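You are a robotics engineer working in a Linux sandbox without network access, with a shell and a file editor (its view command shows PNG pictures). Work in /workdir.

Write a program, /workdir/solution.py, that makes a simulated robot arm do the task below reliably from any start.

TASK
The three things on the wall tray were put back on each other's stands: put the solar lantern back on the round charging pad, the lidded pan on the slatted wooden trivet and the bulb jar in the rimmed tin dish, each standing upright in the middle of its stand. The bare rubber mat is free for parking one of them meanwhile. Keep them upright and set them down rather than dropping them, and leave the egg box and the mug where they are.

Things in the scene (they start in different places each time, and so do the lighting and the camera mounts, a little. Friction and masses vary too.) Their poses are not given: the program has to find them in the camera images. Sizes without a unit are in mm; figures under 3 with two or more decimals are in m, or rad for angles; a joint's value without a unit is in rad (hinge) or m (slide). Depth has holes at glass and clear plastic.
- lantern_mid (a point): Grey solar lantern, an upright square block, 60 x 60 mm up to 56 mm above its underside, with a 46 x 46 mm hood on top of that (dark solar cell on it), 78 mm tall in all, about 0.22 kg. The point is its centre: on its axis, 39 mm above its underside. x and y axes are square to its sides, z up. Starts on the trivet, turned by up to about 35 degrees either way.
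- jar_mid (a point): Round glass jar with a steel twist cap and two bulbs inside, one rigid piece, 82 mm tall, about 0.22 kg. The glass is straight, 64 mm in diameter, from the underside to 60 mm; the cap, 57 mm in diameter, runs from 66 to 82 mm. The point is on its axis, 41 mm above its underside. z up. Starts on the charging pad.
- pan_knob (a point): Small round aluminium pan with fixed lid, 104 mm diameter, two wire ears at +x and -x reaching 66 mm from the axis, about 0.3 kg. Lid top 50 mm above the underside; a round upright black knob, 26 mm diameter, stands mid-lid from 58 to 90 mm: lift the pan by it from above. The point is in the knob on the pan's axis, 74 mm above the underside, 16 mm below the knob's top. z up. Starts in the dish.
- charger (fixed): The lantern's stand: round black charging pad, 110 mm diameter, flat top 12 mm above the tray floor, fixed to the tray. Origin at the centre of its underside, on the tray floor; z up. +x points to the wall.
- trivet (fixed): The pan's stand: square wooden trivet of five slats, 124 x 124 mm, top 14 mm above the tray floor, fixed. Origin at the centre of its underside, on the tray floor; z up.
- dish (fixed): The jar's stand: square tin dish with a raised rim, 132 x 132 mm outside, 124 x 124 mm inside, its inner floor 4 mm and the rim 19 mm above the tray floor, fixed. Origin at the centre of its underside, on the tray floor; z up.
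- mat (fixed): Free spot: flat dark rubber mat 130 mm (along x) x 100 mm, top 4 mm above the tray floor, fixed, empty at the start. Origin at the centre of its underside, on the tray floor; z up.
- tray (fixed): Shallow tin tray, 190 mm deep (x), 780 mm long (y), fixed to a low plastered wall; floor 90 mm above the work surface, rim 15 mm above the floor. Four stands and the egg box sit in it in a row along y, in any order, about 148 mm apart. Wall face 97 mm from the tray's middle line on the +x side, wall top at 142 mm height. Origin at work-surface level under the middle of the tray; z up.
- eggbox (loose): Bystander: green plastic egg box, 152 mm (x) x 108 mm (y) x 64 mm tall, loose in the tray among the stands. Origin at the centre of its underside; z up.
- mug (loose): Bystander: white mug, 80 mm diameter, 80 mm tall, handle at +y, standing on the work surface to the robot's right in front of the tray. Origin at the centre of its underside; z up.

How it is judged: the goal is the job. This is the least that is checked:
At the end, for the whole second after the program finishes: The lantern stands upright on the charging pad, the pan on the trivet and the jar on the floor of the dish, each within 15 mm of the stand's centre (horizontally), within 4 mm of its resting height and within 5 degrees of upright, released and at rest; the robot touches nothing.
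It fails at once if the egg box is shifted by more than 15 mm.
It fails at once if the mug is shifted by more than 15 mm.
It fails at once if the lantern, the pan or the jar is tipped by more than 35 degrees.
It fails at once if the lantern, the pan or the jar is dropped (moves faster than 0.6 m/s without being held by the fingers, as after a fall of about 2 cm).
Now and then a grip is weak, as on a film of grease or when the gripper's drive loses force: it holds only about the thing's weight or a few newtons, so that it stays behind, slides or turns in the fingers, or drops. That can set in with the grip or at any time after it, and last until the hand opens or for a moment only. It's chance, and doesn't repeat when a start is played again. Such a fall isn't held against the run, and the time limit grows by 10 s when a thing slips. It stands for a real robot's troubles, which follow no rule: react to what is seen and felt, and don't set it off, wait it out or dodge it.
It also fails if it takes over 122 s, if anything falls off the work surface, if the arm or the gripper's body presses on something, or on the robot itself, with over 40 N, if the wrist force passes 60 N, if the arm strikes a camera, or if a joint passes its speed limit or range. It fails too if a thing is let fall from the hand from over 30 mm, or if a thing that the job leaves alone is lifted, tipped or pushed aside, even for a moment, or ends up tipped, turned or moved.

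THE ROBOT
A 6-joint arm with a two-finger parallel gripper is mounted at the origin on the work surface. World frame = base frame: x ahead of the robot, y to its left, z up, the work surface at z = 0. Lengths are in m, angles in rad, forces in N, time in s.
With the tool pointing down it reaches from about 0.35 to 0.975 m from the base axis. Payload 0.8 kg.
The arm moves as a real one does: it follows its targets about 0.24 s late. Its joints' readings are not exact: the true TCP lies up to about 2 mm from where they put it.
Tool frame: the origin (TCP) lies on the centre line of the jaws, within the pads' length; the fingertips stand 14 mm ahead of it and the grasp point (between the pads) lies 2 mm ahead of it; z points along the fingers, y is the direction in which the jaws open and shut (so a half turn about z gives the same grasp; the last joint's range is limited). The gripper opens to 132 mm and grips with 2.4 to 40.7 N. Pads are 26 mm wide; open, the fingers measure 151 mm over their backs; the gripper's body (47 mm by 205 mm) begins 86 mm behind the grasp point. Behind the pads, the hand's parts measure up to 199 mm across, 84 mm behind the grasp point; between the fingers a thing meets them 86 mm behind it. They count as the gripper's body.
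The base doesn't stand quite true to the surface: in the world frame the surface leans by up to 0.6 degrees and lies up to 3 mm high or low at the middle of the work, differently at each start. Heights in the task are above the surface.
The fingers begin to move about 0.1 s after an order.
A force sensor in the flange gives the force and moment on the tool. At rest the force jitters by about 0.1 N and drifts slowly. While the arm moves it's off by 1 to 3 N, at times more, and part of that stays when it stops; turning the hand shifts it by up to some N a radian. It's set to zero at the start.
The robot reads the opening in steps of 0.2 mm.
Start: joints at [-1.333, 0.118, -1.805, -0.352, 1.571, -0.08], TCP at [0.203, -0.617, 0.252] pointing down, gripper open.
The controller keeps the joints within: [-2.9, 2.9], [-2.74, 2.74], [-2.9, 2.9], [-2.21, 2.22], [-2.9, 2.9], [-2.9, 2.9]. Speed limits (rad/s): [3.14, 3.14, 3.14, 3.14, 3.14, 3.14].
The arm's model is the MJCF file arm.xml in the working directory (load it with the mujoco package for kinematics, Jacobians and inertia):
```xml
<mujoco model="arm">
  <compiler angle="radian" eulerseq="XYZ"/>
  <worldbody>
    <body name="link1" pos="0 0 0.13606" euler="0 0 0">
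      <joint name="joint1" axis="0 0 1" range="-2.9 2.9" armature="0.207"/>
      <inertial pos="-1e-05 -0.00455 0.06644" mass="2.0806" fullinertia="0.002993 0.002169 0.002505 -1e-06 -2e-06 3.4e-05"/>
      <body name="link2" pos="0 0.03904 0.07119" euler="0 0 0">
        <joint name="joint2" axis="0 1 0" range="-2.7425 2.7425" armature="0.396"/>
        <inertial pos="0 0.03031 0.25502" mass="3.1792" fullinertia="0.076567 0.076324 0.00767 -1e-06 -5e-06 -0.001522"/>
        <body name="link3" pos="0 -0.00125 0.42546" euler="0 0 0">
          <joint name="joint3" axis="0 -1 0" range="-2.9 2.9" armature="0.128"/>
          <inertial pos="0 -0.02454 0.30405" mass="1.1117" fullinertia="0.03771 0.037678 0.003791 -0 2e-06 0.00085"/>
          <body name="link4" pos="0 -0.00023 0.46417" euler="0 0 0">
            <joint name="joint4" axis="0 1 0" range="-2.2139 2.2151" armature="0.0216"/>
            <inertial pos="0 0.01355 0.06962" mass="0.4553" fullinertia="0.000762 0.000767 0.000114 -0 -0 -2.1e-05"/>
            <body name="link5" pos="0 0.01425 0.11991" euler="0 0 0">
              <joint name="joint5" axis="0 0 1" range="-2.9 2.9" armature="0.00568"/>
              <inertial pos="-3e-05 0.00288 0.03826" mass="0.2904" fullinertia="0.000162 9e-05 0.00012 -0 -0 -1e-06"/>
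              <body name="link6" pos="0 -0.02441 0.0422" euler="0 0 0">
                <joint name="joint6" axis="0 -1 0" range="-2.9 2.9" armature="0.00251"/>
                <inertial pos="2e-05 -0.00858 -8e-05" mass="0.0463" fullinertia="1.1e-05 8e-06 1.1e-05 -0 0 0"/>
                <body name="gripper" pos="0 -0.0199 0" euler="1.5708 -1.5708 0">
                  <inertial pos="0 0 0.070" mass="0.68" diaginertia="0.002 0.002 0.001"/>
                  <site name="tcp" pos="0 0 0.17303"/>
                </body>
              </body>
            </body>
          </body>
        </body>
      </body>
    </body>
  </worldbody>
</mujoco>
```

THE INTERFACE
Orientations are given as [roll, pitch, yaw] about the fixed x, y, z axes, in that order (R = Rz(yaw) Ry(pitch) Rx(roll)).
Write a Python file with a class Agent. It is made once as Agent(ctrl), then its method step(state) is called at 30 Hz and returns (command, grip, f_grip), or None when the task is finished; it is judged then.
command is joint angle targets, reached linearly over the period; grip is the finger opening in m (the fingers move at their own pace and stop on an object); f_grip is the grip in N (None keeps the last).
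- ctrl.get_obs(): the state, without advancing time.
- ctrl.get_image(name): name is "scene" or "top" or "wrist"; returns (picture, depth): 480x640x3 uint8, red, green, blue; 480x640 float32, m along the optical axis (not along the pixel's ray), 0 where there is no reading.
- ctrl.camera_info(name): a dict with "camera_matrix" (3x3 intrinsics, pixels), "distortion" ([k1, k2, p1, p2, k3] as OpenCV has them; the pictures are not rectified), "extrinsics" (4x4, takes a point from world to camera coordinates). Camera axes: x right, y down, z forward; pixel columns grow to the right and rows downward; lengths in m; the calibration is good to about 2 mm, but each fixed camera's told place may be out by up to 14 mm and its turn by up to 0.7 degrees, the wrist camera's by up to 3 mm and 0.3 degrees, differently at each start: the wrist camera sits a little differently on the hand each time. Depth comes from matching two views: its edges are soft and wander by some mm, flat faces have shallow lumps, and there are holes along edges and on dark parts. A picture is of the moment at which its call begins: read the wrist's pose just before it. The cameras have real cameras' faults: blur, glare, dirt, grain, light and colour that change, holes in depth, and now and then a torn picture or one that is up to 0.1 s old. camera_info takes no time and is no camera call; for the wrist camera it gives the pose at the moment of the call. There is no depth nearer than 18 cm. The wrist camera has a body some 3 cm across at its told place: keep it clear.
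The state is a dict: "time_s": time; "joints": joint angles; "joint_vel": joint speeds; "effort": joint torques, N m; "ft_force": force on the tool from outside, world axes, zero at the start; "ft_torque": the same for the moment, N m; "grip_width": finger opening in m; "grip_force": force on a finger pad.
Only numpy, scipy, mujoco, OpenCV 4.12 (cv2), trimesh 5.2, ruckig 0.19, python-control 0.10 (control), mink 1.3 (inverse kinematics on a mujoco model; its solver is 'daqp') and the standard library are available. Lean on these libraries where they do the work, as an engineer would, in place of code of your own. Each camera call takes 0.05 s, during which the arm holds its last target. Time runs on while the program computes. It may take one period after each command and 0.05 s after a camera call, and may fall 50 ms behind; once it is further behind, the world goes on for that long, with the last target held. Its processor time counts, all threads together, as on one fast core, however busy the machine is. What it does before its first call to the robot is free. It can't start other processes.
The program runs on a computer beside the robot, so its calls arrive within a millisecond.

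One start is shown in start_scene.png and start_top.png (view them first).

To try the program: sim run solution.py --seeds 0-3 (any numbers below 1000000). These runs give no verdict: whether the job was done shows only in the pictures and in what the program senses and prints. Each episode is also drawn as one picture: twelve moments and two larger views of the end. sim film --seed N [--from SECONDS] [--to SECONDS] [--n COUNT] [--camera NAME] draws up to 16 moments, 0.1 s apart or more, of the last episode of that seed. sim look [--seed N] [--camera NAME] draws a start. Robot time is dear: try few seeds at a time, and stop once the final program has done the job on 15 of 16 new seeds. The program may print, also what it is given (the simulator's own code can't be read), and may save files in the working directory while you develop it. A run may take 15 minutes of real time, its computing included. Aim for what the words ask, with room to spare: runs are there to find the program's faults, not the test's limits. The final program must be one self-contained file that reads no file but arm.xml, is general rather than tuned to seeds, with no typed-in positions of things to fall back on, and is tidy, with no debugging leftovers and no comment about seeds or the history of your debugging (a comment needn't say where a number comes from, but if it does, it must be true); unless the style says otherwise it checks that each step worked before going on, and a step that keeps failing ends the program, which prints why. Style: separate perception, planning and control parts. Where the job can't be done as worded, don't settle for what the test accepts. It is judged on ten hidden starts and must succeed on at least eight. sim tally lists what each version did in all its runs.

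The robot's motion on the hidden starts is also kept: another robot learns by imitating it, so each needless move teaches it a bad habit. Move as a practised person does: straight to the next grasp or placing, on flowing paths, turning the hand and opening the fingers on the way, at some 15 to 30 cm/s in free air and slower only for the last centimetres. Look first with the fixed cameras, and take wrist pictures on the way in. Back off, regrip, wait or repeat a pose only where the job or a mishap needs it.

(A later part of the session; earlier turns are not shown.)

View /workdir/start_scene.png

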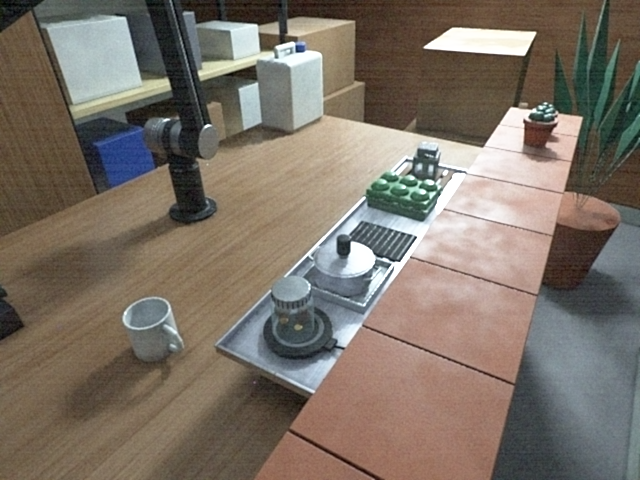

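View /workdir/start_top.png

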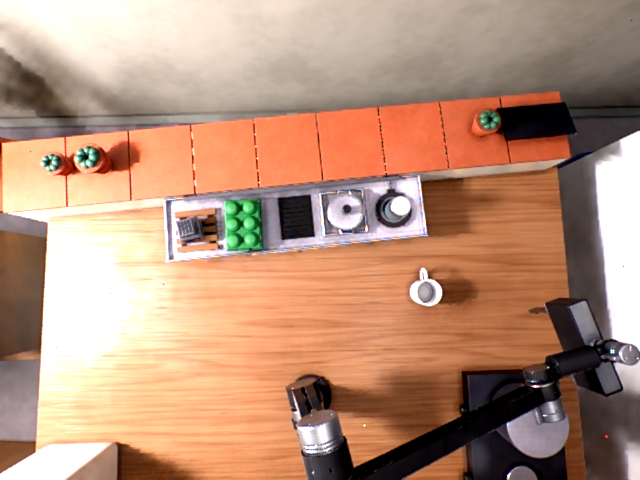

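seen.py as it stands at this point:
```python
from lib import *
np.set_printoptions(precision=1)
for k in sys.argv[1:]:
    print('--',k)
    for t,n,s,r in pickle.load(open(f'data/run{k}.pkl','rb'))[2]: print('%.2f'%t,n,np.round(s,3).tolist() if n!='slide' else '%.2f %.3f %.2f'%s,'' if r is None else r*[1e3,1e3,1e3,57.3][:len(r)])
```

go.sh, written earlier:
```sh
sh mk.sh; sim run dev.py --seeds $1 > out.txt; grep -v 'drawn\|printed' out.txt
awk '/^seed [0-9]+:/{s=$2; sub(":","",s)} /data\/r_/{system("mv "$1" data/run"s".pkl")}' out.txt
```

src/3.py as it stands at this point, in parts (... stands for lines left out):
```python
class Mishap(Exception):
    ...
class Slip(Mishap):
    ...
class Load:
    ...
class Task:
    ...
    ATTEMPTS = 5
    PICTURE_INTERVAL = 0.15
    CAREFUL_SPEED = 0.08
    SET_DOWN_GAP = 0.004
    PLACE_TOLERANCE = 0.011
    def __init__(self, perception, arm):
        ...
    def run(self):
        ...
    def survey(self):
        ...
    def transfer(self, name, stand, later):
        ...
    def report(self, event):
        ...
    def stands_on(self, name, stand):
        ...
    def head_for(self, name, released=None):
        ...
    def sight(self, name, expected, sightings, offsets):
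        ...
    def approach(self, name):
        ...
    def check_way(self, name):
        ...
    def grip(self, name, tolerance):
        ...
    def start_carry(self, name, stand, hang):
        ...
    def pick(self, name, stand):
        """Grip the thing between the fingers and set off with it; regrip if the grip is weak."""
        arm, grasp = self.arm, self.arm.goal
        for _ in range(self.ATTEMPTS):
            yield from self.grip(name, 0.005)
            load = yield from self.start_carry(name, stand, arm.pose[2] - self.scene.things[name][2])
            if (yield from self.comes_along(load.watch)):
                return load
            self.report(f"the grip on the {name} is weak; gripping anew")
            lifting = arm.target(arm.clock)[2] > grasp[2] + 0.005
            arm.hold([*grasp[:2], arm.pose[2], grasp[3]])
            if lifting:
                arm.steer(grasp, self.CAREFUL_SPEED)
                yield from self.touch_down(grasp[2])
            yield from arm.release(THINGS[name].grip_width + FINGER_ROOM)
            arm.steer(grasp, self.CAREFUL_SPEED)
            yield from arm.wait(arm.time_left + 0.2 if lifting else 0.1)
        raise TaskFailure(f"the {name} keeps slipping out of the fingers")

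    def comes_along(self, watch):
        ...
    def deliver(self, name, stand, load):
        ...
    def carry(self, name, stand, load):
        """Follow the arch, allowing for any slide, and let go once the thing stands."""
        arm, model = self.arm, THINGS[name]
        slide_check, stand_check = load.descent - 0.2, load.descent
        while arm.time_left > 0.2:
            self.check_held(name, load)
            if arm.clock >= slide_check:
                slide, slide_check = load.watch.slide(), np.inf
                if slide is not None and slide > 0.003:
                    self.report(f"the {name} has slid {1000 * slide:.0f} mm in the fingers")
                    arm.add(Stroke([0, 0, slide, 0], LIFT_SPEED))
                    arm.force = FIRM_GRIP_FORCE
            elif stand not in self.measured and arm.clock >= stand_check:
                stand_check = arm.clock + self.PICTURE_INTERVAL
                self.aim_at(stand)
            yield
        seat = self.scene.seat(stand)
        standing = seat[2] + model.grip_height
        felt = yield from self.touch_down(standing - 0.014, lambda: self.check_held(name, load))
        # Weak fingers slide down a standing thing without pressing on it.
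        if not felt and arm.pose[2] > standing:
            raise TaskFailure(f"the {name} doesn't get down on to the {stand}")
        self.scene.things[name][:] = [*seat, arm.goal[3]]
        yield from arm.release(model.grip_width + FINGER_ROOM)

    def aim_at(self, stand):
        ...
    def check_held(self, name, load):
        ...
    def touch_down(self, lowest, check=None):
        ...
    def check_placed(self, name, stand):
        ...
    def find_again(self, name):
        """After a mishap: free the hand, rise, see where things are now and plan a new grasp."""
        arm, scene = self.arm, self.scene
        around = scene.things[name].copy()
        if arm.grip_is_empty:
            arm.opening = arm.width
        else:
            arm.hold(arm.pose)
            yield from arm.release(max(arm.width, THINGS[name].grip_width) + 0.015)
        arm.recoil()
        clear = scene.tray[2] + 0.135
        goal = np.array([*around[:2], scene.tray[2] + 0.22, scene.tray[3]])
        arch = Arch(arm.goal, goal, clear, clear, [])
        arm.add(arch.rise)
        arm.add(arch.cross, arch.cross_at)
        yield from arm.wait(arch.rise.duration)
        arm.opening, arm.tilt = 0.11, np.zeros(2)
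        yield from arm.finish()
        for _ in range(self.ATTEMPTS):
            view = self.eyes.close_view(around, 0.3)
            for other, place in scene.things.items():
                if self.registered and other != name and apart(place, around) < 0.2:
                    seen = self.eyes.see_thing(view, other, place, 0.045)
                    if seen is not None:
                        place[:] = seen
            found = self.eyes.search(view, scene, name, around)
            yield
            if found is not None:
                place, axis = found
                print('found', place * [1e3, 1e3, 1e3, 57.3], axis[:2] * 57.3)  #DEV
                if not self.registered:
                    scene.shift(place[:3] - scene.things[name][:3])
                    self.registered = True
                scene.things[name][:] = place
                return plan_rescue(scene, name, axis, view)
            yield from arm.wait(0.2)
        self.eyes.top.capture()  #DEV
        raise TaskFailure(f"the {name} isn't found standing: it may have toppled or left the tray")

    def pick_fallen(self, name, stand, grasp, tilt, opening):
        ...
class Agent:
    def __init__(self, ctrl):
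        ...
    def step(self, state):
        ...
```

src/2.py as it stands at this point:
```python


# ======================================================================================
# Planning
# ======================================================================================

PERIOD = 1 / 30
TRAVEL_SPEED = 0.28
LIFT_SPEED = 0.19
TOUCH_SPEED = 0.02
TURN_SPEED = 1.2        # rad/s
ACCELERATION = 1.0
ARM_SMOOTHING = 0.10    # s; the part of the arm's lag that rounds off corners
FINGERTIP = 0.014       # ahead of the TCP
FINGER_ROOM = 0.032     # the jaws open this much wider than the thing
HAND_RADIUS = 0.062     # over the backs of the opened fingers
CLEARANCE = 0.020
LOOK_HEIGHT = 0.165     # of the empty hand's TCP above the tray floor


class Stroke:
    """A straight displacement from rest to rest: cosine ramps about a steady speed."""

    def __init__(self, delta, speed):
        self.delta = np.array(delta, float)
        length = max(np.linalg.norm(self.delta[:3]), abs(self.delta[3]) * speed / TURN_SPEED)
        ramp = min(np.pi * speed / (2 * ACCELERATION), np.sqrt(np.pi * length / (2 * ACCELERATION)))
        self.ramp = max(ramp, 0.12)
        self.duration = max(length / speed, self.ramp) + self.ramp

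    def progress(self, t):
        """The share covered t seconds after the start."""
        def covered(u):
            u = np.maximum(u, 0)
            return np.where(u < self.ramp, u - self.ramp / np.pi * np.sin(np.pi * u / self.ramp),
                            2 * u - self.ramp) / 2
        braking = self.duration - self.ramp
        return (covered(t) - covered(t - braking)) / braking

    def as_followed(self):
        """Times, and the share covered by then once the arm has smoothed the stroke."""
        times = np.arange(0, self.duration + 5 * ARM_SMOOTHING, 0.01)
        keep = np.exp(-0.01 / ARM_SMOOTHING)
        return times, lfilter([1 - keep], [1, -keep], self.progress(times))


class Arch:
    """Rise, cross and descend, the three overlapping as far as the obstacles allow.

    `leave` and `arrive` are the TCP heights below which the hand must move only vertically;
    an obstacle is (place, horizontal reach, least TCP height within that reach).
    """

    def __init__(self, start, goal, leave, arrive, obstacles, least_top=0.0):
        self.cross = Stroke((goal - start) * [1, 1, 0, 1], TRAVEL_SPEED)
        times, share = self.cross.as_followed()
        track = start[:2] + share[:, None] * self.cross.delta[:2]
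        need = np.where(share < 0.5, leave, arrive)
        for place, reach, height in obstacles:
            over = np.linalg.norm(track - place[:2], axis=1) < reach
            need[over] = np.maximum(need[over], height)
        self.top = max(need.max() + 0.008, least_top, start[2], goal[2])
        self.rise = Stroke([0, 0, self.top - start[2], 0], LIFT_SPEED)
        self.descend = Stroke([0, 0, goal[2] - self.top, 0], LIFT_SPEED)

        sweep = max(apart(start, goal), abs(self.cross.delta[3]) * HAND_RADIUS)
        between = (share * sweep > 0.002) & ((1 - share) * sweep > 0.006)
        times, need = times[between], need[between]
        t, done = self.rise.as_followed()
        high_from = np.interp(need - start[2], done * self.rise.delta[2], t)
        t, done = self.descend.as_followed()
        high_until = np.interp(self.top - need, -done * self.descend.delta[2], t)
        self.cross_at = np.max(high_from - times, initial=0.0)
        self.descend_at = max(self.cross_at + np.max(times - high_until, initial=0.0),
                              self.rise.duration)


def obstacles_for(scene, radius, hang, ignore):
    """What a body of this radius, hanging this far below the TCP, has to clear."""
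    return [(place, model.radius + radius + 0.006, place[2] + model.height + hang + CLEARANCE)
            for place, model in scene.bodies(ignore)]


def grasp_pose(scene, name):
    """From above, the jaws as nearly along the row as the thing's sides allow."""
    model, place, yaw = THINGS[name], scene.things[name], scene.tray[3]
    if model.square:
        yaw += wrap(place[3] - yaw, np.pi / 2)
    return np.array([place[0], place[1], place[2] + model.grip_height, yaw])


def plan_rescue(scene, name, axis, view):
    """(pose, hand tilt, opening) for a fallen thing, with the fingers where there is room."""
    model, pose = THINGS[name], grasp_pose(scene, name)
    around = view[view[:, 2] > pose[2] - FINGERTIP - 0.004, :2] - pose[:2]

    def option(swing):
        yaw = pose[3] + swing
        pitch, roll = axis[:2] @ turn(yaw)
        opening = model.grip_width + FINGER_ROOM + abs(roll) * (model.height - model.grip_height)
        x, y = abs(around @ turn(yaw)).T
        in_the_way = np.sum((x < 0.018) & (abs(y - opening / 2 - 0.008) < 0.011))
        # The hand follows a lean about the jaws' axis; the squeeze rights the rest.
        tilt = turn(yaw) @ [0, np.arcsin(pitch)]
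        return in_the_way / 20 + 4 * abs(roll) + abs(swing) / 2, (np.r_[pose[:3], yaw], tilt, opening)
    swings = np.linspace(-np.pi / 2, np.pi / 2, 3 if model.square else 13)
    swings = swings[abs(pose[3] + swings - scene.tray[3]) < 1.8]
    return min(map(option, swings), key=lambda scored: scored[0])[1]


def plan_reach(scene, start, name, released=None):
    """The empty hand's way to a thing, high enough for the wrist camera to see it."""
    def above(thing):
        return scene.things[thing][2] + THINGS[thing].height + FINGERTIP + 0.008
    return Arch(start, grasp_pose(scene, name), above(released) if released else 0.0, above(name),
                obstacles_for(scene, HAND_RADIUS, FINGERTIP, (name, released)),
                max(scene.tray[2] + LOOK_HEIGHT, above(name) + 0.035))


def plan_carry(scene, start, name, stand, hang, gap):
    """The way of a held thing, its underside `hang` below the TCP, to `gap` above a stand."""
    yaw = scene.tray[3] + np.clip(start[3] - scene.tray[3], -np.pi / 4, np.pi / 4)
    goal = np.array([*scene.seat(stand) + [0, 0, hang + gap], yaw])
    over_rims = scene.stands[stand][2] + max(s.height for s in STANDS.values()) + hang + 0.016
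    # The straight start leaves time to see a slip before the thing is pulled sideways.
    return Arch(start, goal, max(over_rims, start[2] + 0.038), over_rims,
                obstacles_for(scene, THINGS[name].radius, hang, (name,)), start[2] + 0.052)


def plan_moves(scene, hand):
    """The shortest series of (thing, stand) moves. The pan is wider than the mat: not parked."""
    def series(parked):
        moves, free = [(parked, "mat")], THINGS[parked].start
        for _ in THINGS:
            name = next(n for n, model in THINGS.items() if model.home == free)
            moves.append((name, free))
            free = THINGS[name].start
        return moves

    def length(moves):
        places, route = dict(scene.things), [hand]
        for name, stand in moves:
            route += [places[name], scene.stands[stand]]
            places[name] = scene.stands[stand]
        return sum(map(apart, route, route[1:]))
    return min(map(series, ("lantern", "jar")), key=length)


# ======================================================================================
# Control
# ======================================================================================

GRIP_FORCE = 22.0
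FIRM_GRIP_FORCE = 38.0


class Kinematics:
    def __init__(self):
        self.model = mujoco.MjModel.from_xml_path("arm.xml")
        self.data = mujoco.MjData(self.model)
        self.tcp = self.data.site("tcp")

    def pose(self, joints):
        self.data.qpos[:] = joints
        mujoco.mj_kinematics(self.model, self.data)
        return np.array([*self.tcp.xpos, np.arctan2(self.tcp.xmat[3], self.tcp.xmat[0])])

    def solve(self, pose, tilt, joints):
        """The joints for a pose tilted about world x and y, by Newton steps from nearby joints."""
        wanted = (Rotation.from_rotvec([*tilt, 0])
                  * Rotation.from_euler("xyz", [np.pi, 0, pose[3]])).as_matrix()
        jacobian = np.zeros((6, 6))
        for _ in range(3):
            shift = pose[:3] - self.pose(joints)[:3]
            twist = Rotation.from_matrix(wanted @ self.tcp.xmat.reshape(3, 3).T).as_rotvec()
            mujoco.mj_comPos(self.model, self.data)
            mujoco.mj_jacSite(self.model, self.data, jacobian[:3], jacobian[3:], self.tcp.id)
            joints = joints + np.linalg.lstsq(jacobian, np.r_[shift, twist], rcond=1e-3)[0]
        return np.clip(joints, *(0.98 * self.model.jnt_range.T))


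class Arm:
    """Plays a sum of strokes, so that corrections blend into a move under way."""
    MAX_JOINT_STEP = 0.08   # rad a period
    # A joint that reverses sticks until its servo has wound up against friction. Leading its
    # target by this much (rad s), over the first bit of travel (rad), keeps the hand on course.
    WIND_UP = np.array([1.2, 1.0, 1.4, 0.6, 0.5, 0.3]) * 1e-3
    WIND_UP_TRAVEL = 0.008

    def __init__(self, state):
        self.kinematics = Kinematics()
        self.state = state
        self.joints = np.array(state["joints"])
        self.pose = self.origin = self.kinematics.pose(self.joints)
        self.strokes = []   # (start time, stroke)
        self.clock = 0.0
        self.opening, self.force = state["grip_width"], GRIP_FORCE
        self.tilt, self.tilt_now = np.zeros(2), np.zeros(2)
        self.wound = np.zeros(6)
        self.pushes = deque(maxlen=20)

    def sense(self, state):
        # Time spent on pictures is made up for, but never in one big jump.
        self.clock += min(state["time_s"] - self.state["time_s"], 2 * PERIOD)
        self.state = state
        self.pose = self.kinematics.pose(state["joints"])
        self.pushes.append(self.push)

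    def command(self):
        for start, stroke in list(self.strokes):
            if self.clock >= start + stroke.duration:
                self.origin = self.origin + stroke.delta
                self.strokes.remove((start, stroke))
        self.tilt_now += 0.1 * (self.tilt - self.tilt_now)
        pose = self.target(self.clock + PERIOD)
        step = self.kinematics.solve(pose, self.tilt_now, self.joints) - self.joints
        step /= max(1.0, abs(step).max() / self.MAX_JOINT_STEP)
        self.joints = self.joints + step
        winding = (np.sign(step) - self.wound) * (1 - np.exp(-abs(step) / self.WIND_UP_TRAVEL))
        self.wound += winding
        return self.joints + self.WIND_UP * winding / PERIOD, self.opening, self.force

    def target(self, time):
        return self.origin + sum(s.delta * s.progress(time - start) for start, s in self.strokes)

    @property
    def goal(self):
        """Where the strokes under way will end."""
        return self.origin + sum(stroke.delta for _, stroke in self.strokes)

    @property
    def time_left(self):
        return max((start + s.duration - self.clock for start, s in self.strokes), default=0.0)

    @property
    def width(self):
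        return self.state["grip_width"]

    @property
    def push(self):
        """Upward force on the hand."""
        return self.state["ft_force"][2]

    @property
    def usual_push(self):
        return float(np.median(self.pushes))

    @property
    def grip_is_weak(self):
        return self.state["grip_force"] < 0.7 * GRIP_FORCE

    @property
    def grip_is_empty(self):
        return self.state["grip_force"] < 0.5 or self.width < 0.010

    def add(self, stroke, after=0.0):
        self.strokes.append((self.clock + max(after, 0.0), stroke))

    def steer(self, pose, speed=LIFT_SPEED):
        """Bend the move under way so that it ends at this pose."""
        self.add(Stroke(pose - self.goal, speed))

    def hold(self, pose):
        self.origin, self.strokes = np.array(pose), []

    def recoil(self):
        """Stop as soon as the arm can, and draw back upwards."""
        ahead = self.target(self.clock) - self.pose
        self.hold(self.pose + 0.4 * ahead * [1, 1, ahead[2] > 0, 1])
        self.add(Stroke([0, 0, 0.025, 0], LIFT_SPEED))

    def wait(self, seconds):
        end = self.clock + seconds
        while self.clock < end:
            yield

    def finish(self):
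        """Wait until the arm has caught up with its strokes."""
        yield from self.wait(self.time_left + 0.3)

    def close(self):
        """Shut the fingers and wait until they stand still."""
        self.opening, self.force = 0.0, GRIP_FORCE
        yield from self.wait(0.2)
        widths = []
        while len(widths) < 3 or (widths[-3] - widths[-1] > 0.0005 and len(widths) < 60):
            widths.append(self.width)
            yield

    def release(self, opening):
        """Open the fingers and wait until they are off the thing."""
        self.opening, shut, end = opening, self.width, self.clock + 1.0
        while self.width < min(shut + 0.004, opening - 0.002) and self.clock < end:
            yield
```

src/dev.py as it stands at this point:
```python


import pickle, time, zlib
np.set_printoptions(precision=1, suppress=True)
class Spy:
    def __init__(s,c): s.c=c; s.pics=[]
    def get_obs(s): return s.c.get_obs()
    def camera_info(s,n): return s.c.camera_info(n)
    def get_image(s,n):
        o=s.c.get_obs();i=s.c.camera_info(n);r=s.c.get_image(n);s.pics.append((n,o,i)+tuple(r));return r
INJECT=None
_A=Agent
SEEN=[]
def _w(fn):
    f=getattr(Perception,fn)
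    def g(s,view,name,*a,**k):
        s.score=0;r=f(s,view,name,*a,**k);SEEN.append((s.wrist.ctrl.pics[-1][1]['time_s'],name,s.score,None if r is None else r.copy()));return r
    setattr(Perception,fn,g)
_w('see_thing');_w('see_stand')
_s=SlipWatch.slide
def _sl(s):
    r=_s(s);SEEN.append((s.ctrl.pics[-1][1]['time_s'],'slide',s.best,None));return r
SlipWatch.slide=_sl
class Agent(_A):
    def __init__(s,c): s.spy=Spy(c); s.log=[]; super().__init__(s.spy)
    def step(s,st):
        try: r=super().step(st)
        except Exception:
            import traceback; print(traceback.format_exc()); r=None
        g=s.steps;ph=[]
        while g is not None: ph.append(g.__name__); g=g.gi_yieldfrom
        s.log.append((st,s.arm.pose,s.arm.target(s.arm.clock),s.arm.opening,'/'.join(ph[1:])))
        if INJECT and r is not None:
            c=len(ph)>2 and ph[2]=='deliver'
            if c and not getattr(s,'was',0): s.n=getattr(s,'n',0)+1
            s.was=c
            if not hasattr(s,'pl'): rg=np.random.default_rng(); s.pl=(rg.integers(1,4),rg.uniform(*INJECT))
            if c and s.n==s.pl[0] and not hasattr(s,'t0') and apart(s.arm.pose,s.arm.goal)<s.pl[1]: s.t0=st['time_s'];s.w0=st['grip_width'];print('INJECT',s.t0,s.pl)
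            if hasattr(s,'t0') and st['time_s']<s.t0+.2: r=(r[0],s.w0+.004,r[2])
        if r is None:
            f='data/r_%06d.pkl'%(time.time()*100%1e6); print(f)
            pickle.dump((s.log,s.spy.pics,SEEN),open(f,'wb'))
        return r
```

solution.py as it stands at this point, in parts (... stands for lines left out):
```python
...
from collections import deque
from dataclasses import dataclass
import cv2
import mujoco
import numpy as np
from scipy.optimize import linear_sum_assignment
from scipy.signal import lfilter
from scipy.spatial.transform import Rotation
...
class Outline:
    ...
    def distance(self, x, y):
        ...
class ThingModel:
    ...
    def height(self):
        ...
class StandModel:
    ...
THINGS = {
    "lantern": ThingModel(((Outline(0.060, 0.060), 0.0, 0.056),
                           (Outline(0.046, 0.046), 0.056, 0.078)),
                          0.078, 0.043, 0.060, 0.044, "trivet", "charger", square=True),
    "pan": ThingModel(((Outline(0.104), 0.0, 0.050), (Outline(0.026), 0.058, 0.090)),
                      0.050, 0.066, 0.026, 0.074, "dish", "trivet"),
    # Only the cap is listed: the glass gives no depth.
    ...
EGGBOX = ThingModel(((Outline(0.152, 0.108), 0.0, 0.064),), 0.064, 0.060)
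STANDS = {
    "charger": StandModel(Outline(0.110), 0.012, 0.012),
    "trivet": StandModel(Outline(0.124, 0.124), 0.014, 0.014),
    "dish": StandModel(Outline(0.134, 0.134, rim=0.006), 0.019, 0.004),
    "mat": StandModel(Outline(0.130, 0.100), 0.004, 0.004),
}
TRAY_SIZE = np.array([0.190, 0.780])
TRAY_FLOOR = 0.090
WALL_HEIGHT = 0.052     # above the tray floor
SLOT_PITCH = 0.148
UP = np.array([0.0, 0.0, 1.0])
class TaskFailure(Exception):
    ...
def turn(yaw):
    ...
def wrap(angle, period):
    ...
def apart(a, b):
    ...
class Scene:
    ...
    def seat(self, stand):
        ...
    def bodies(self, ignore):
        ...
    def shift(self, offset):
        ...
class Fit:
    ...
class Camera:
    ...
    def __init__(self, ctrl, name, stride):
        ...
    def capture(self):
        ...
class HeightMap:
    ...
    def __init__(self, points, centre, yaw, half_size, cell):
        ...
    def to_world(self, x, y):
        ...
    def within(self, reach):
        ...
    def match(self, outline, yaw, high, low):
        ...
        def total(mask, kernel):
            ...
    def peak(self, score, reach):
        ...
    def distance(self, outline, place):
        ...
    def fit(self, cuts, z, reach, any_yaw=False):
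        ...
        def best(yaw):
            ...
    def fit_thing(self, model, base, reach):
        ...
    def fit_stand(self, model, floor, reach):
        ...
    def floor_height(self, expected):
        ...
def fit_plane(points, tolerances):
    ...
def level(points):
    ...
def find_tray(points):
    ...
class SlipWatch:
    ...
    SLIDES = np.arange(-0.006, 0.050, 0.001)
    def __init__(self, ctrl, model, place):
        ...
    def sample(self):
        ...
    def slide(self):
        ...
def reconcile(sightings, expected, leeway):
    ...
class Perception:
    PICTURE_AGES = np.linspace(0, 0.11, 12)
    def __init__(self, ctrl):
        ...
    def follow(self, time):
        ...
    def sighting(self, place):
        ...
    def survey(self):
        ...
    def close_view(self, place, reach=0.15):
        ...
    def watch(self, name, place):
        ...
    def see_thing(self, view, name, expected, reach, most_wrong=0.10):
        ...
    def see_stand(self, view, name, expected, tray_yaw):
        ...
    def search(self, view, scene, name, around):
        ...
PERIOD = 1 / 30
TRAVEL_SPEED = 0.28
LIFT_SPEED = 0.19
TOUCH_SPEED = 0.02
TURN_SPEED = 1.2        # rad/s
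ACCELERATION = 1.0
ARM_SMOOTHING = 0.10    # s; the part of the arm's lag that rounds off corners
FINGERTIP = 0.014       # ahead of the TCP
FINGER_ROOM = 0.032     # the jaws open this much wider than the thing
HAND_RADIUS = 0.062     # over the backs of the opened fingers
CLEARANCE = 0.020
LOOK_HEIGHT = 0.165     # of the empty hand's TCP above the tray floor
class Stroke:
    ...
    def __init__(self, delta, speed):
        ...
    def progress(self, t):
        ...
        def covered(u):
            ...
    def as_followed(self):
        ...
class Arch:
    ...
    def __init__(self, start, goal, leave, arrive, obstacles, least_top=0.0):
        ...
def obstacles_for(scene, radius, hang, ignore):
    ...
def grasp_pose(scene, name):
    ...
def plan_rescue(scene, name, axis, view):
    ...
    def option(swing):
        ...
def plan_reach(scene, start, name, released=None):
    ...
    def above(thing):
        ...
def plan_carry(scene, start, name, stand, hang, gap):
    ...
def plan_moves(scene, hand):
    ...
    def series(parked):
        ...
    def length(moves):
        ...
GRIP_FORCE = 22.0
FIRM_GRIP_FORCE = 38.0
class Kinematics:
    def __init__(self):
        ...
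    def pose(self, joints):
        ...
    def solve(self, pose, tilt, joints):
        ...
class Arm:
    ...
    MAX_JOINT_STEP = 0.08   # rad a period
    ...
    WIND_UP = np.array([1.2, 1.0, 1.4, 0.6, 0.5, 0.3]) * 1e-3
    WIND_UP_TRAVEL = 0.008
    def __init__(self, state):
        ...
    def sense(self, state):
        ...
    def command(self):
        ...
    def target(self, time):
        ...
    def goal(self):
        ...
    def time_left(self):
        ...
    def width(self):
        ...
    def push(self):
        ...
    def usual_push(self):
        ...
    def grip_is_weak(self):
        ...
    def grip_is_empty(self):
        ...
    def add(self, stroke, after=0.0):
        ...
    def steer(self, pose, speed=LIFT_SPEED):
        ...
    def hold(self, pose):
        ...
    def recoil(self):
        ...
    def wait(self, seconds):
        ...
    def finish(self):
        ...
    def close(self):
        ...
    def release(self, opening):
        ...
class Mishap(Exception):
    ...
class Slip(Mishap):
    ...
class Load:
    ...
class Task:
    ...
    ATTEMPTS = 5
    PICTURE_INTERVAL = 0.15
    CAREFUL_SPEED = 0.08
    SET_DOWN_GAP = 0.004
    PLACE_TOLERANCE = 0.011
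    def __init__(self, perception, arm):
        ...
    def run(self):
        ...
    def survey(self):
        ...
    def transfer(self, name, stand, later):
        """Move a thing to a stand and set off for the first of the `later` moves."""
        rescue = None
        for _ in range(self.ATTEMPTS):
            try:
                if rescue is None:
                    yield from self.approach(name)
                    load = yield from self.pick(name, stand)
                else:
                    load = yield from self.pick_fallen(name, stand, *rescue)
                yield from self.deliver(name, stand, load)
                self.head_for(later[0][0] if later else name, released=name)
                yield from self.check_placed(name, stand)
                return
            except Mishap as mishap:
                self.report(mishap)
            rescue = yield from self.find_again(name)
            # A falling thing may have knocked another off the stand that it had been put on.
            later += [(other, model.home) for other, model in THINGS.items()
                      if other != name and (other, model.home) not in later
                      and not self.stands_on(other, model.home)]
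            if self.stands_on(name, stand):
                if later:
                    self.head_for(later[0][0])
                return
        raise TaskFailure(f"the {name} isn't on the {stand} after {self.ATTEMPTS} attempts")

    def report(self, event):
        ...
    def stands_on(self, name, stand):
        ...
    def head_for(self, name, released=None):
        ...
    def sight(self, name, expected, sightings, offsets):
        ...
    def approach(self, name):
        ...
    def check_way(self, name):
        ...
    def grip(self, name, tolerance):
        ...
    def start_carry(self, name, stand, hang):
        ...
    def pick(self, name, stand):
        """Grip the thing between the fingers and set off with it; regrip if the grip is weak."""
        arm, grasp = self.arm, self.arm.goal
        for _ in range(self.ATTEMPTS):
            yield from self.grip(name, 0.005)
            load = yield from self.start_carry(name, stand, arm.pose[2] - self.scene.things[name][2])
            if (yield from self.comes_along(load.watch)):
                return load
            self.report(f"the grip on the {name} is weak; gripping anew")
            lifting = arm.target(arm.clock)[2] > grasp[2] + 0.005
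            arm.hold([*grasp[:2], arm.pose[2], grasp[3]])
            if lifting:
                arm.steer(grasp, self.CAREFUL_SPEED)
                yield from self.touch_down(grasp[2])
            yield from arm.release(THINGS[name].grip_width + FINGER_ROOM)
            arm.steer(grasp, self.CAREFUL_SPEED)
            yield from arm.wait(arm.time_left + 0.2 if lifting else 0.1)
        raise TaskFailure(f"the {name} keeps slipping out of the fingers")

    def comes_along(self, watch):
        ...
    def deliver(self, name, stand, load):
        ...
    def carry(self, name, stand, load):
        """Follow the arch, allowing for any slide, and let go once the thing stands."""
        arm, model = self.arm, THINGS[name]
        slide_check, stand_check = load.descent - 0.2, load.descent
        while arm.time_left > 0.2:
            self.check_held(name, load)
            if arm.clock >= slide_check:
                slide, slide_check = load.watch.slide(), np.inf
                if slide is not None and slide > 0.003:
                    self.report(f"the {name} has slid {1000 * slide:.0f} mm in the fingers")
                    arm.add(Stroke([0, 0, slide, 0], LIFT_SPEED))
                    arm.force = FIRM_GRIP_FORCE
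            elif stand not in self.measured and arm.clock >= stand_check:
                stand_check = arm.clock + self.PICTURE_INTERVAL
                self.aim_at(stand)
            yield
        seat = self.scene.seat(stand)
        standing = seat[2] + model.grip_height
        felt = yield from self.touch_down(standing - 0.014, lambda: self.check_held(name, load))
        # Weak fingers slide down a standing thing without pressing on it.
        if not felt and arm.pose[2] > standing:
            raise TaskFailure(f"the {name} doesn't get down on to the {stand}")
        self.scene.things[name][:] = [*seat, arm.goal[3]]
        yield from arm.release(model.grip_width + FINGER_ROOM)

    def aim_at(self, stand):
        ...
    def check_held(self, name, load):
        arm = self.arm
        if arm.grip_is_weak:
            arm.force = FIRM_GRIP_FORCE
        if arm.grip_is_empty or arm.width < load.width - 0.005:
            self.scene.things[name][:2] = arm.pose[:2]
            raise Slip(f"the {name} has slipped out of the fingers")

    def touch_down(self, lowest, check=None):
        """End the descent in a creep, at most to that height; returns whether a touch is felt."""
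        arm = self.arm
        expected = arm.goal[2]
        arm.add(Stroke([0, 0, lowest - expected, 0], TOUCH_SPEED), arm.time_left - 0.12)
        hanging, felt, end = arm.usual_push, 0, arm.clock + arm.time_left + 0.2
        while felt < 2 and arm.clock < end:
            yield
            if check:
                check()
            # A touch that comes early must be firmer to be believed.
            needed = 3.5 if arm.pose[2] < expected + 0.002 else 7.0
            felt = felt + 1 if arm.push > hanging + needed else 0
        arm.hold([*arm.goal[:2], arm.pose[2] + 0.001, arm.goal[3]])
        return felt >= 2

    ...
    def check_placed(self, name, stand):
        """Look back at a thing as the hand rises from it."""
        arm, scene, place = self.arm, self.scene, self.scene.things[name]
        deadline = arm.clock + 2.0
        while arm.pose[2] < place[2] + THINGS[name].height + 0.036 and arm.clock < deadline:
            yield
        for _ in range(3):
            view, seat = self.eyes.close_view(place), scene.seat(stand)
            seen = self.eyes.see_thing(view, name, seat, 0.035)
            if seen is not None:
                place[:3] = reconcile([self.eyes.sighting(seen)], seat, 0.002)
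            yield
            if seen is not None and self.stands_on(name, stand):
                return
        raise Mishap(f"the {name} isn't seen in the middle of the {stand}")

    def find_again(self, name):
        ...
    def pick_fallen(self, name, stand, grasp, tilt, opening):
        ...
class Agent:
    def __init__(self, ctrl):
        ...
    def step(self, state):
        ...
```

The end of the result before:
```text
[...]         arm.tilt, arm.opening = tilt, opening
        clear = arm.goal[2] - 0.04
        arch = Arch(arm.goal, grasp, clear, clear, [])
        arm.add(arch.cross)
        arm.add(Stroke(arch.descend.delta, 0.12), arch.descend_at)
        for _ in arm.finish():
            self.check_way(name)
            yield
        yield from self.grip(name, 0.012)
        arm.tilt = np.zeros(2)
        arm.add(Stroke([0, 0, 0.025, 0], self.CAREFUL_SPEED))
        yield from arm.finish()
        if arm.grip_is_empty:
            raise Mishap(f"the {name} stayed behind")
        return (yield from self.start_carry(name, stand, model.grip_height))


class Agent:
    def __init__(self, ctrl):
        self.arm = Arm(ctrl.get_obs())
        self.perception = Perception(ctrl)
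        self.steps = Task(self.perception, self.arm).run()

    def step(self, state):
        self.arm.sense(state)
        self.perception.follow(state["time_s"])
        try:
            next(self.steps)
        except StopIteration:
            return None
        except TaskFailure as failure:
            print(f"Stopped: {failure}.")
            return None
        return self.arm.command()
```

```bash
cd /workdir; python - <<'E'
def rep(s,a,b):
    assert s.count(a)==1,(s.count(a),a); return s.replace(a,b)
s=open('src/3.py').read()
s=rep(s,"            load = yield from self.start_carry(name, stand, arm.pose[2] - self.scene.things[name][2])\n","            hang = arm.pose[2] - self.scene.things[name][2]\n            load = yield from self.start_carry(name, stand, hang)\n")
s=rep(s,"yield from arm.release(THINGS[name].grip_width + FINGER_ROOM)","yield from arm.release(THINGS[name].grip_width)")
s=rep(s,"arm.release(model.grip_width + FINGER_ROOM)","arm.release(model.grip_width)")
s=rep(s,"arm.release(max(arm.width, THINGS[name].grip_width) + 0.015)","arm.release(max(arm.width, THINGS[name].grip_width), room=0.015)")
open('src/3.py','w').write(s)
s=open('src/2.py').read()
a=s.index("    def release(")
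s=s[:a]+'''    def release(self, width, room=FINGER_ROOM):
        """Open the fingers and wait until they are off a thing of this width."""
        self.opening, end = width + room, self.clock + 1.0
        while self.width < width + 0.004 and self.clock < end:
            yield
'''
s=rep(s,"        return in_the_way / 20 + 4 * abs(roll) + abs(swing) / 2, (np.r_","        cost = in_the_way / 20 + 4 * abs(roll) + abs(swing) / 2\n        return cost, (np.r_")
open('src/2.py','w').write(s)
s=open('src/dev.py').read()
s=rep(s,"        try: r=super().step(st)","        if STAY and hasattr(s,'ts') and st['time_s']<s.ts+.6: st=dict(st,grip_force=22.)\n        try: r=super().step(st)")
s=rep(s,"        if INJECT and","""        if STAY and r is not None:
            c='comes_along' in ph
            if c and not getattr(s,'wc',0):
                s.k=getattr(s,'k',0)+1
                if s.k in (1,3,5): s.ts=st['time_s'];s.ws=st['grip_width'];print('STAY',s.ts)
            s.wc=c
            if hasattr(s,'ts') and st['time_s']<s.ts+.35: r=(r[0],s.ws+.001,r[2])
        if INJECT and""").replace("INJECT=None","INJECT=None\nSTAY=True")
open('src/dev.py','w').write(s)
E
sh go.sh 18-18; python plot.py 18; python seen.py 18 | grep slide
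```

View /workdir/pics/plot.png

```text
seed 18: ran (43.75 s, 0.4 s of it while the program computed)
  peaks (forces smoothed over 0.04 s; joint_speed as a share of its limit): {'wrist_N': 12.79, 'joint_speed': 0.41}
    STAY 5.65
    6.1 s: the grip on the lantern is weak; gripping anew
    2 touch 21.0 2 touch 0.0 on mat [ 8.4 -3.1  0.1] [9.2 0.7 4.4]
    STAY 14.5
    14.9 s: the grip on the pan is weak; gripping anew
    2 touch 13.1 2 touch 1.0 on trivet [ 2.4 -2.2  1. ] None
    STAY 22.5667
    23.1 s: the grip on the jar is weak; gripping anew
    2 touch 15.9 2 touch 1.3 on dish [13.  -3.   0.5] [13.  -3.   4.4]
    on dish [12.7 -3.1  0.4] [12.7 -3.1  4.3]
    on dish [12.8 -3.   0.4] [12.8 -3.   4.4]
    28.8 s: the jar isn't seen in the middle of the dish
    found [ 526.1 -134.1   99.3    0. ] [-0.7 -0.1]
    2 touch 0.5 on dish [ 2.7 -1.8  0.4] [ 2.7 -1.8  4.2]
    2 touch 4.4 on charger [ 3.  -2.1  0.3] [ 2.6 -1.1 12.4]
    Done: each thing stands on its own stand.
    data/r_950713.pkl
1 run
6.05 slide 0.90 0.010 -0.08 
8.35 slide 0.98 0.000 0.98 
10.13 slide 0.95 0.000 0.95 
14.87 slide 0.66 0.011 0.07 
17.07 slide 0.99 0.000 0.99 
18.35 slide 0.90 0.000 0.90 
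22.97 slide 0.45 0.015 -0.03 
23.05 slide 0.66 0.025 0.04 
25.42 slide 0.95 0.000 0.95 
26.07 slide 0.96 0.000 0.96 
33.67 slide 0.99 0.000 0.99 
38.37 slide 0.98 0.000 0.98 
39.45 slide 0.95 0.000 0.95
```

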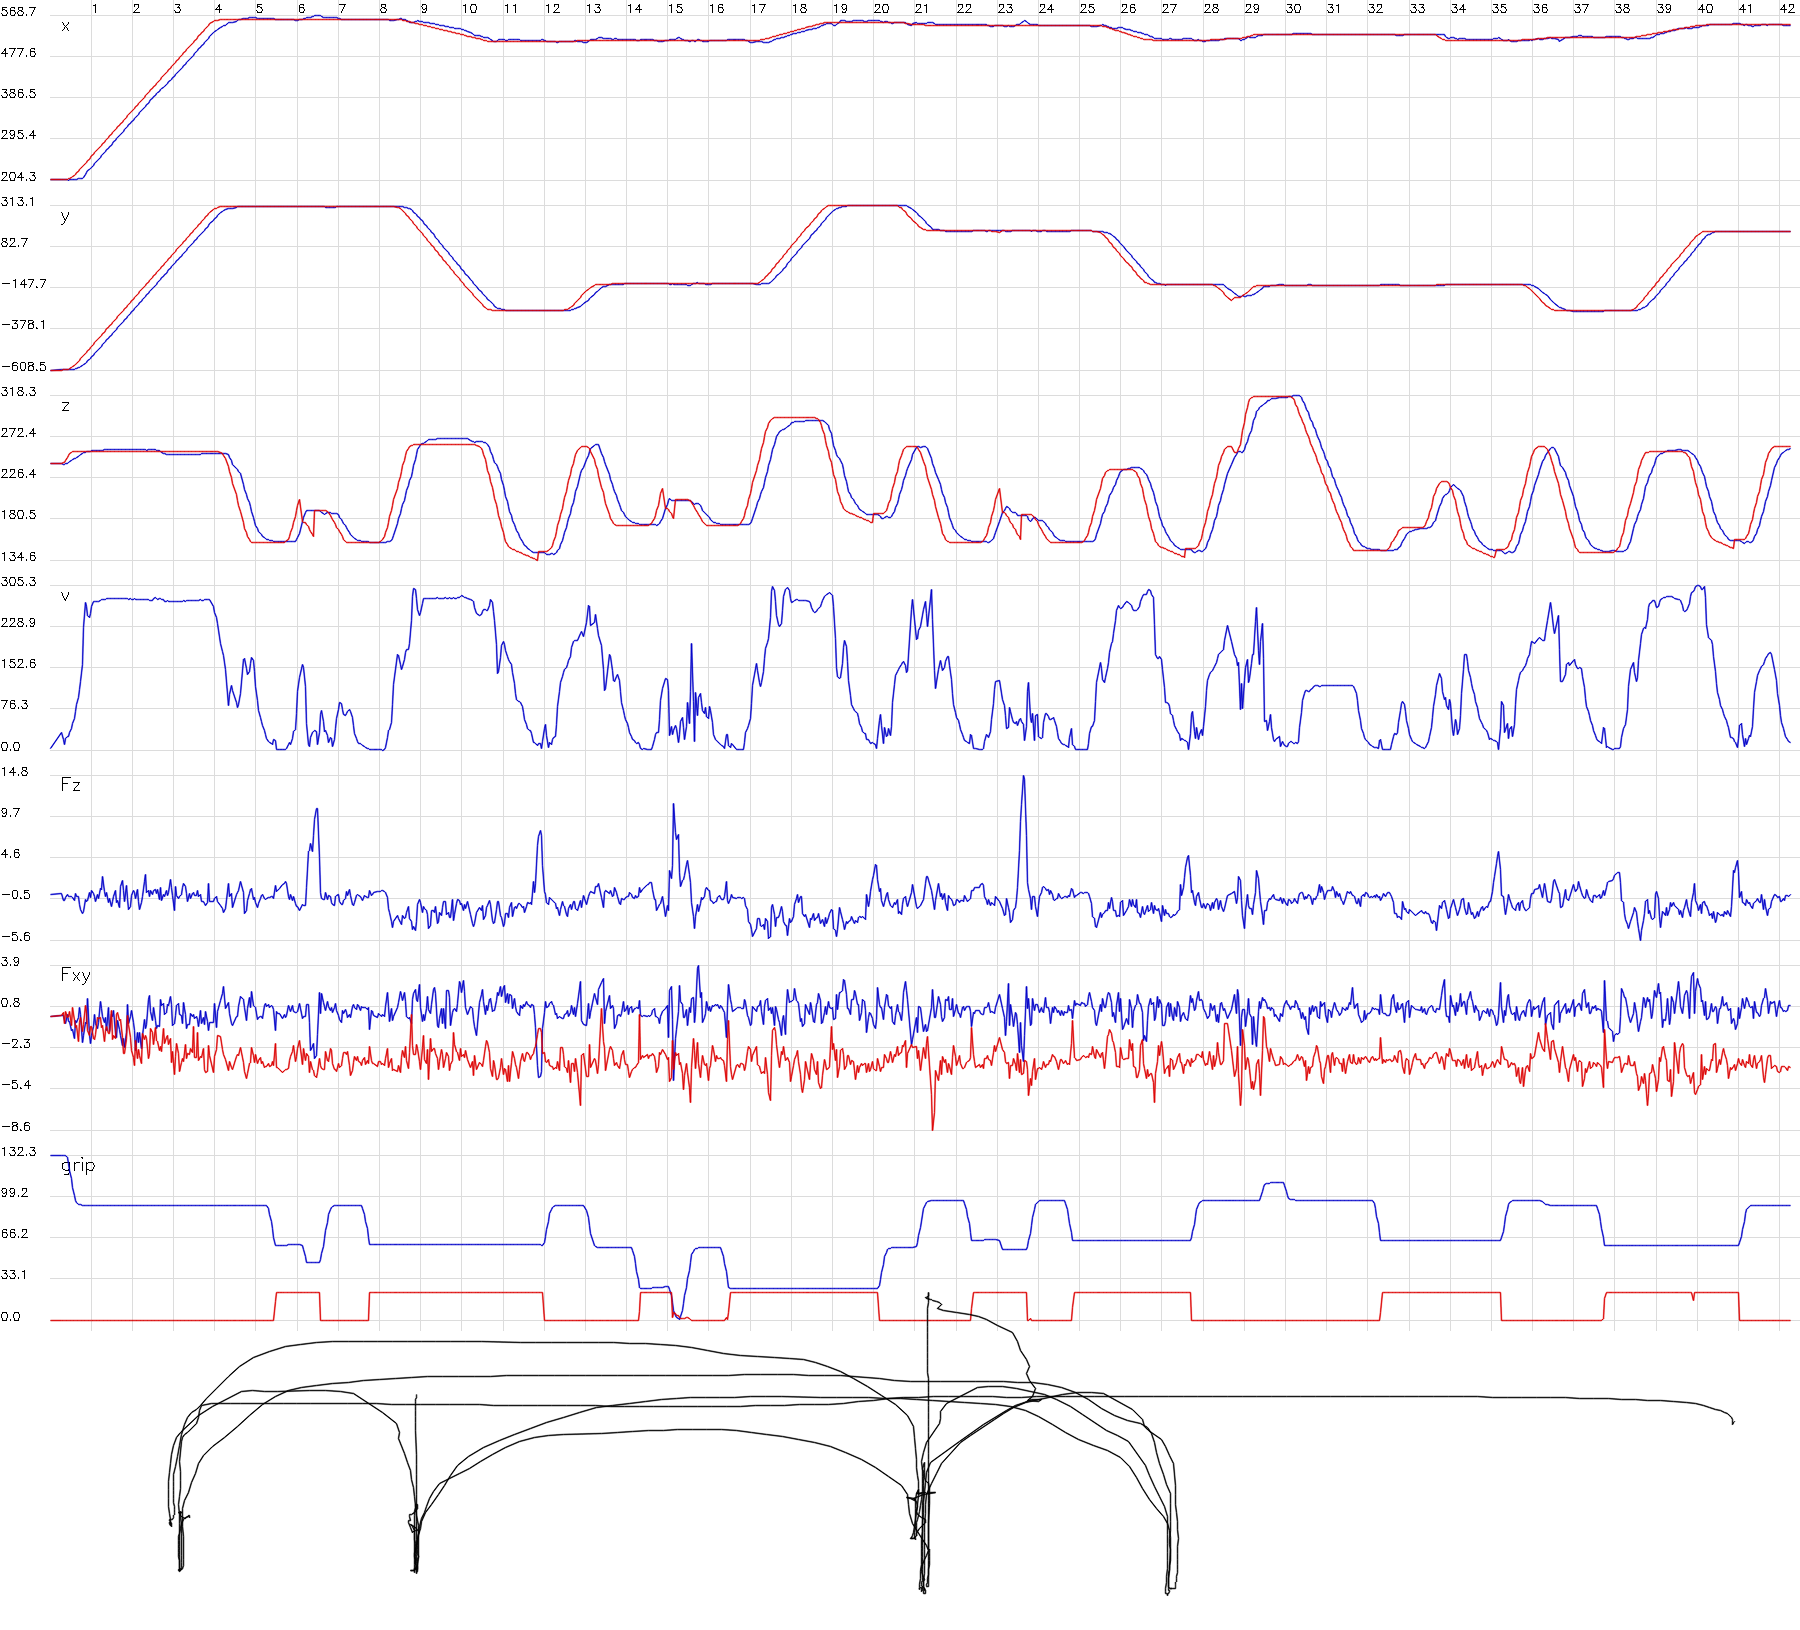

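```bash
cd /workdir; python - <<'E'
def rep(s,a,b):
    assert s.count(a)==1,(s.count(a),a); return s.replace(a,b)
s=open('src/3.py').read()
s=rep(s,'''                arm.steer(grasp, self.CAREFUL_SPEED)
                yield from self.touch_down(grasp[2])
''','''                yield from self.touch_down(grasp[2], self.CAREFUL_SPEED / 2, due=np.inf)
                if not arm.grip_is_empty:
                    grasp[:2] = arm.pose[:2]
''')
s=rep(s,"self.touch_down(standing - 0.014, lambda: self.check_held(name, load))","self.touch_down(standing - 0.014, TOUCH_SPEED, arm.goal[2] + 0.002,\n                                          lambda: self.check_held(name, load))")
s=rep(s,'''lowest, check=None):
        """End the descent in a creep, at most to that height; returns whether a touch is felt."""
        arm = self.arm
        expected = arm.goal[2]
        arm.add(Stroke([0, 0, lowest - expected, 0], TOUCH_SPEED), arm.time_left - 0.12)''','''lowest, speed, due, check=None):
        """End the descent in a creep, at most to `lowest`; returns whether a touch is felt.

        A touch above the height at which it is `due` must be firmer to be believed.
        """
        arm = self.arm
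        arm.add(Stroke([0, 0, lowest - arm.goal[2], 0], speed), arm.time_left - 0.12)''')
s=rep(s,'''            # A touch that comes early must be firmer to be believed.
            needed = 3.5 if arm.pose[2] < expected + 0.002 else 7.0''','''            needed = 3.5 if arm.pose[2] < due else 7.0''')
s=rep(s,"arm.usual_push, 0, arm.clock + arm.time_left + 0.2","arm.usual_push, 0, arm.clock + arm.time_left + 0.35")
s=rep(s,'''self.stands_on(name, stand):
                return
        raise Mishap''','''self.stands_on(name, stand):
                self.report(f"the {name} is on the {stand}, "
                            f"{1000 * apart(place, seat):.0f} mm from its middle")
                return
        raise Mishap''')
open('src/3.py','w').write(s)
E
sh go.sh 19-19; sed -n '1,/^# Task/p' solution.py | sed -n '95,760p' | grep -n '#\|"""' | head -120
```

```text
seed 19: ran (33.55 s, 0.55 s of it while the program computed)
  peaks (forces smoothed over 0.04 s; joint_speed as a share of its limit): {'wrist_N': 21.74, 'joint_speed': 0.23}
    STAY 3.75
    4.2 s: the grip on the lantern is weak; gripping anew
    2 touch 10.5 5.8 s: the fingers shut to 49 mm at the lantern
    found [ 515.  -242.7  105.1  -12.3] [-0.3 -0. ]
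    2 touch 0.8 on mat [3.6 1.6 0.2] [3.8 1.7 4.1]
    14.5 s: the lantern is on the mat, 4 mm from its middle
    2 touch 1.3 on trivet [3.1 0.7 0.4] [ 2.1  1.  14.3]
    20.5 s: the pan is on the trivet, 3 mm from its middle
    STAY 23.8667
    2 touch 22.3 on dish [6.4 0.6 0. ] [6.4 0.6 4.1]
    26.4 s: the jar is on the dish, 6 mm from its middle
    2 touch 2.0 on charger [2.1 2.3 0.3] [ 0.9  2.7 11.8]
    31.7 s: the lantern is on the charger, 3 mm from its middle
    Done: each thing stands on its own stand.
    data/r_972586.pkl
1 run
10:    """Horizontal distance."""
14:# ======================================================================================
15:# Perception
16:# ======================================================================================
20:    """Where everything is believed to be, in the world frame."""
21:    tray: np.ndarray    # [x, y, z of the floor, yaw]
22:    eggbox: np.ndarray  # [x, y, z of the underside, yaw]
23:    things: dict        # name: [x, y, z of the underside, yaw]
24:    stands: dict        # name: [x, y, z of the tray floor there]
30:        """(place, model) of everything loose in the tray."""
43:    seen: float         # share of the outline's inside that shows at the right height
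44:    wrong: float        # share of the evidence that speaks against the fit
48:    """Turns pictures into world points."""
59:        """The points that have depth, and their brightness."""
70:    """The highest point in each cell of a turned grid; NaN where nothing was seen."""
87:        """The cells within `reach` of the centre."""
91:        """How well an outline centred on each cell parts `high` cells from `low`; 1 is best."""
105:        """The best score within `reach` and its world place, to a fraction of a cell."""
114:        """Signed distance of each cell to an outline at the world place [x, y, z, yaw]."""
120:        """The best place for a stack of (outline, high cells, low cells)."""
126:            # A square's score repeats every quarter turn; the phase of that wave is its yaw.
140:        """An upright thing with its underside at the height `base`."""
149:        """A stand on the tray floor; whatever is on it counts as hiding it."""
155:        """The lowest broad level near the expected height, or None."""
164:    """[a, b, c] of z = a x + b y + c, from z = 0 on, dropping outliers at each tolerance."""
174:    """The points with z measured from the work surface, which takes out a camera's tilt."""
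182:    """[x, y, z, yaw] of the tray in levelled points, or None."""
186:    # Thin streaks, such as the wall's soft edge, are dropped before the patches are joined.
196:        # Things may hide the floor at the ends, so those are found along the middle line.
206:    """Tells how far a gripped thing has slid, from how its looks shift in the wrist picture.
210:    """
233:        """For each trial slide, the normalised detail where the thing's skin would be."""
241:        """How far the thing has slid down, or None if the picture doesn't tell."""
247:    """The place that best fits some sightings, given that any picture may have been an old one.
251:    """
270:        self.track = deque(maxlen=6)    # (time, wrist camera to world)
276:        """Where something just seen at `place` really is, for each age its picture may have."""
283:        """The whole row from one top picture, or None if the picture makes no sense."""
299:        # From this far the lantern and the jar look alike; their stands tell them apart.
308:        # Until the wrist camera has seen a stand, it is taken to be right under its thing.
312:        # The mat is too thin for this camera's depth: it is the dark patch in the free slot.
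321:        """The points of a new wrist picture that lie round a place."""
330:        """[x, y, z, yaw] of a thing standing upright near the expected place, or None."""
341:        """[x, y, z] of a stand near the expected place, or None."""
350:        """(place, axis) of a thing that stands or leans anywhere in a view, or None.
353:        """
355:        # The wall, the egg box and the other things are taken out of the view.
388:# ======================================================================================
389:# Planning
390:# ======================================================================================
396:TURN_SPEED = 1.2        # rad/s
398:ARM_SMOOTHING = 0.10    # s; the part of the arm's lag that rounds off corners
399:FINGERTIP = 0.014       # ahead of the TCP
400:FINGER_ROOM = 0.032     # the jaws open this much wider than the thing
401:HAND_RADIUS = 0.062     # over the backs of the opened fingers
403:LOOK_HEIGHT = 0.165     # of the empty hand's TCP above the tray floor
407:    """A straight displacement from rest to rest: cosine ramps about a steady speed."""
417:        """The share covered t seconds after the start."""
426:        """Times, and the share covered by then once the arm has smoothed the stroke."""
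433:    """Rise, cross and descend, the three overlapping as far as the obstacles allow.
437:    """
464:    """What a body of this radius, hanging this far below the TCP, has to clear."""
470:    """From above, the jaws as nearly along the row as the thing's sides allow."""
478:    """(pose, hand tilt, opening) for a fallen thing, with the fingers where there is room."""
488:        # The hand follows a lean about the jaws' axis; the squeeze rights the rest.
498:    """The empty hand's way to a thing, high enough for the wrist camera to see it."""
507:    """The way of a held thing, its underside `hang` below the TCP, to `gap` above a stand."""
511:    # The straight start leaves time to see a slip before the thing is pulled sideways.
517:    """The shortest series of (thing, stand) moves. The pan is wider than the mat: not parked."""
535:# ======================================================================================
536:# Control
537:# ======================================================================================
555:        """The joints for a pose tilted about world x and y, by Newton steps from nearby joints."""
569:    """Plays a sum of strokes, so that corrections blend into a move under way."""
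570:    MAX_JOINT_STEP = 0.08   # rad a period
571:    # A joint that reverses sticks until its servo has wound up against friction. Leading its
572:    # target by this much (rad s), over the first bit of travel (rad), keeps the hand on course.
581:        self.strokes = []   # (start time, stroke)
589:        # Time spent on pictures is made up for, but never in one big jump.
614:        """Where the strokes under way will end."""
627:        """Upward force on the hand."""
646:        """Bend the move under way so that it ends at this pose."""
653:        """Stop as soon as the arm can, and draw back upwards."""
664:        """Wait until the arm has caught up with its strokes."""
```

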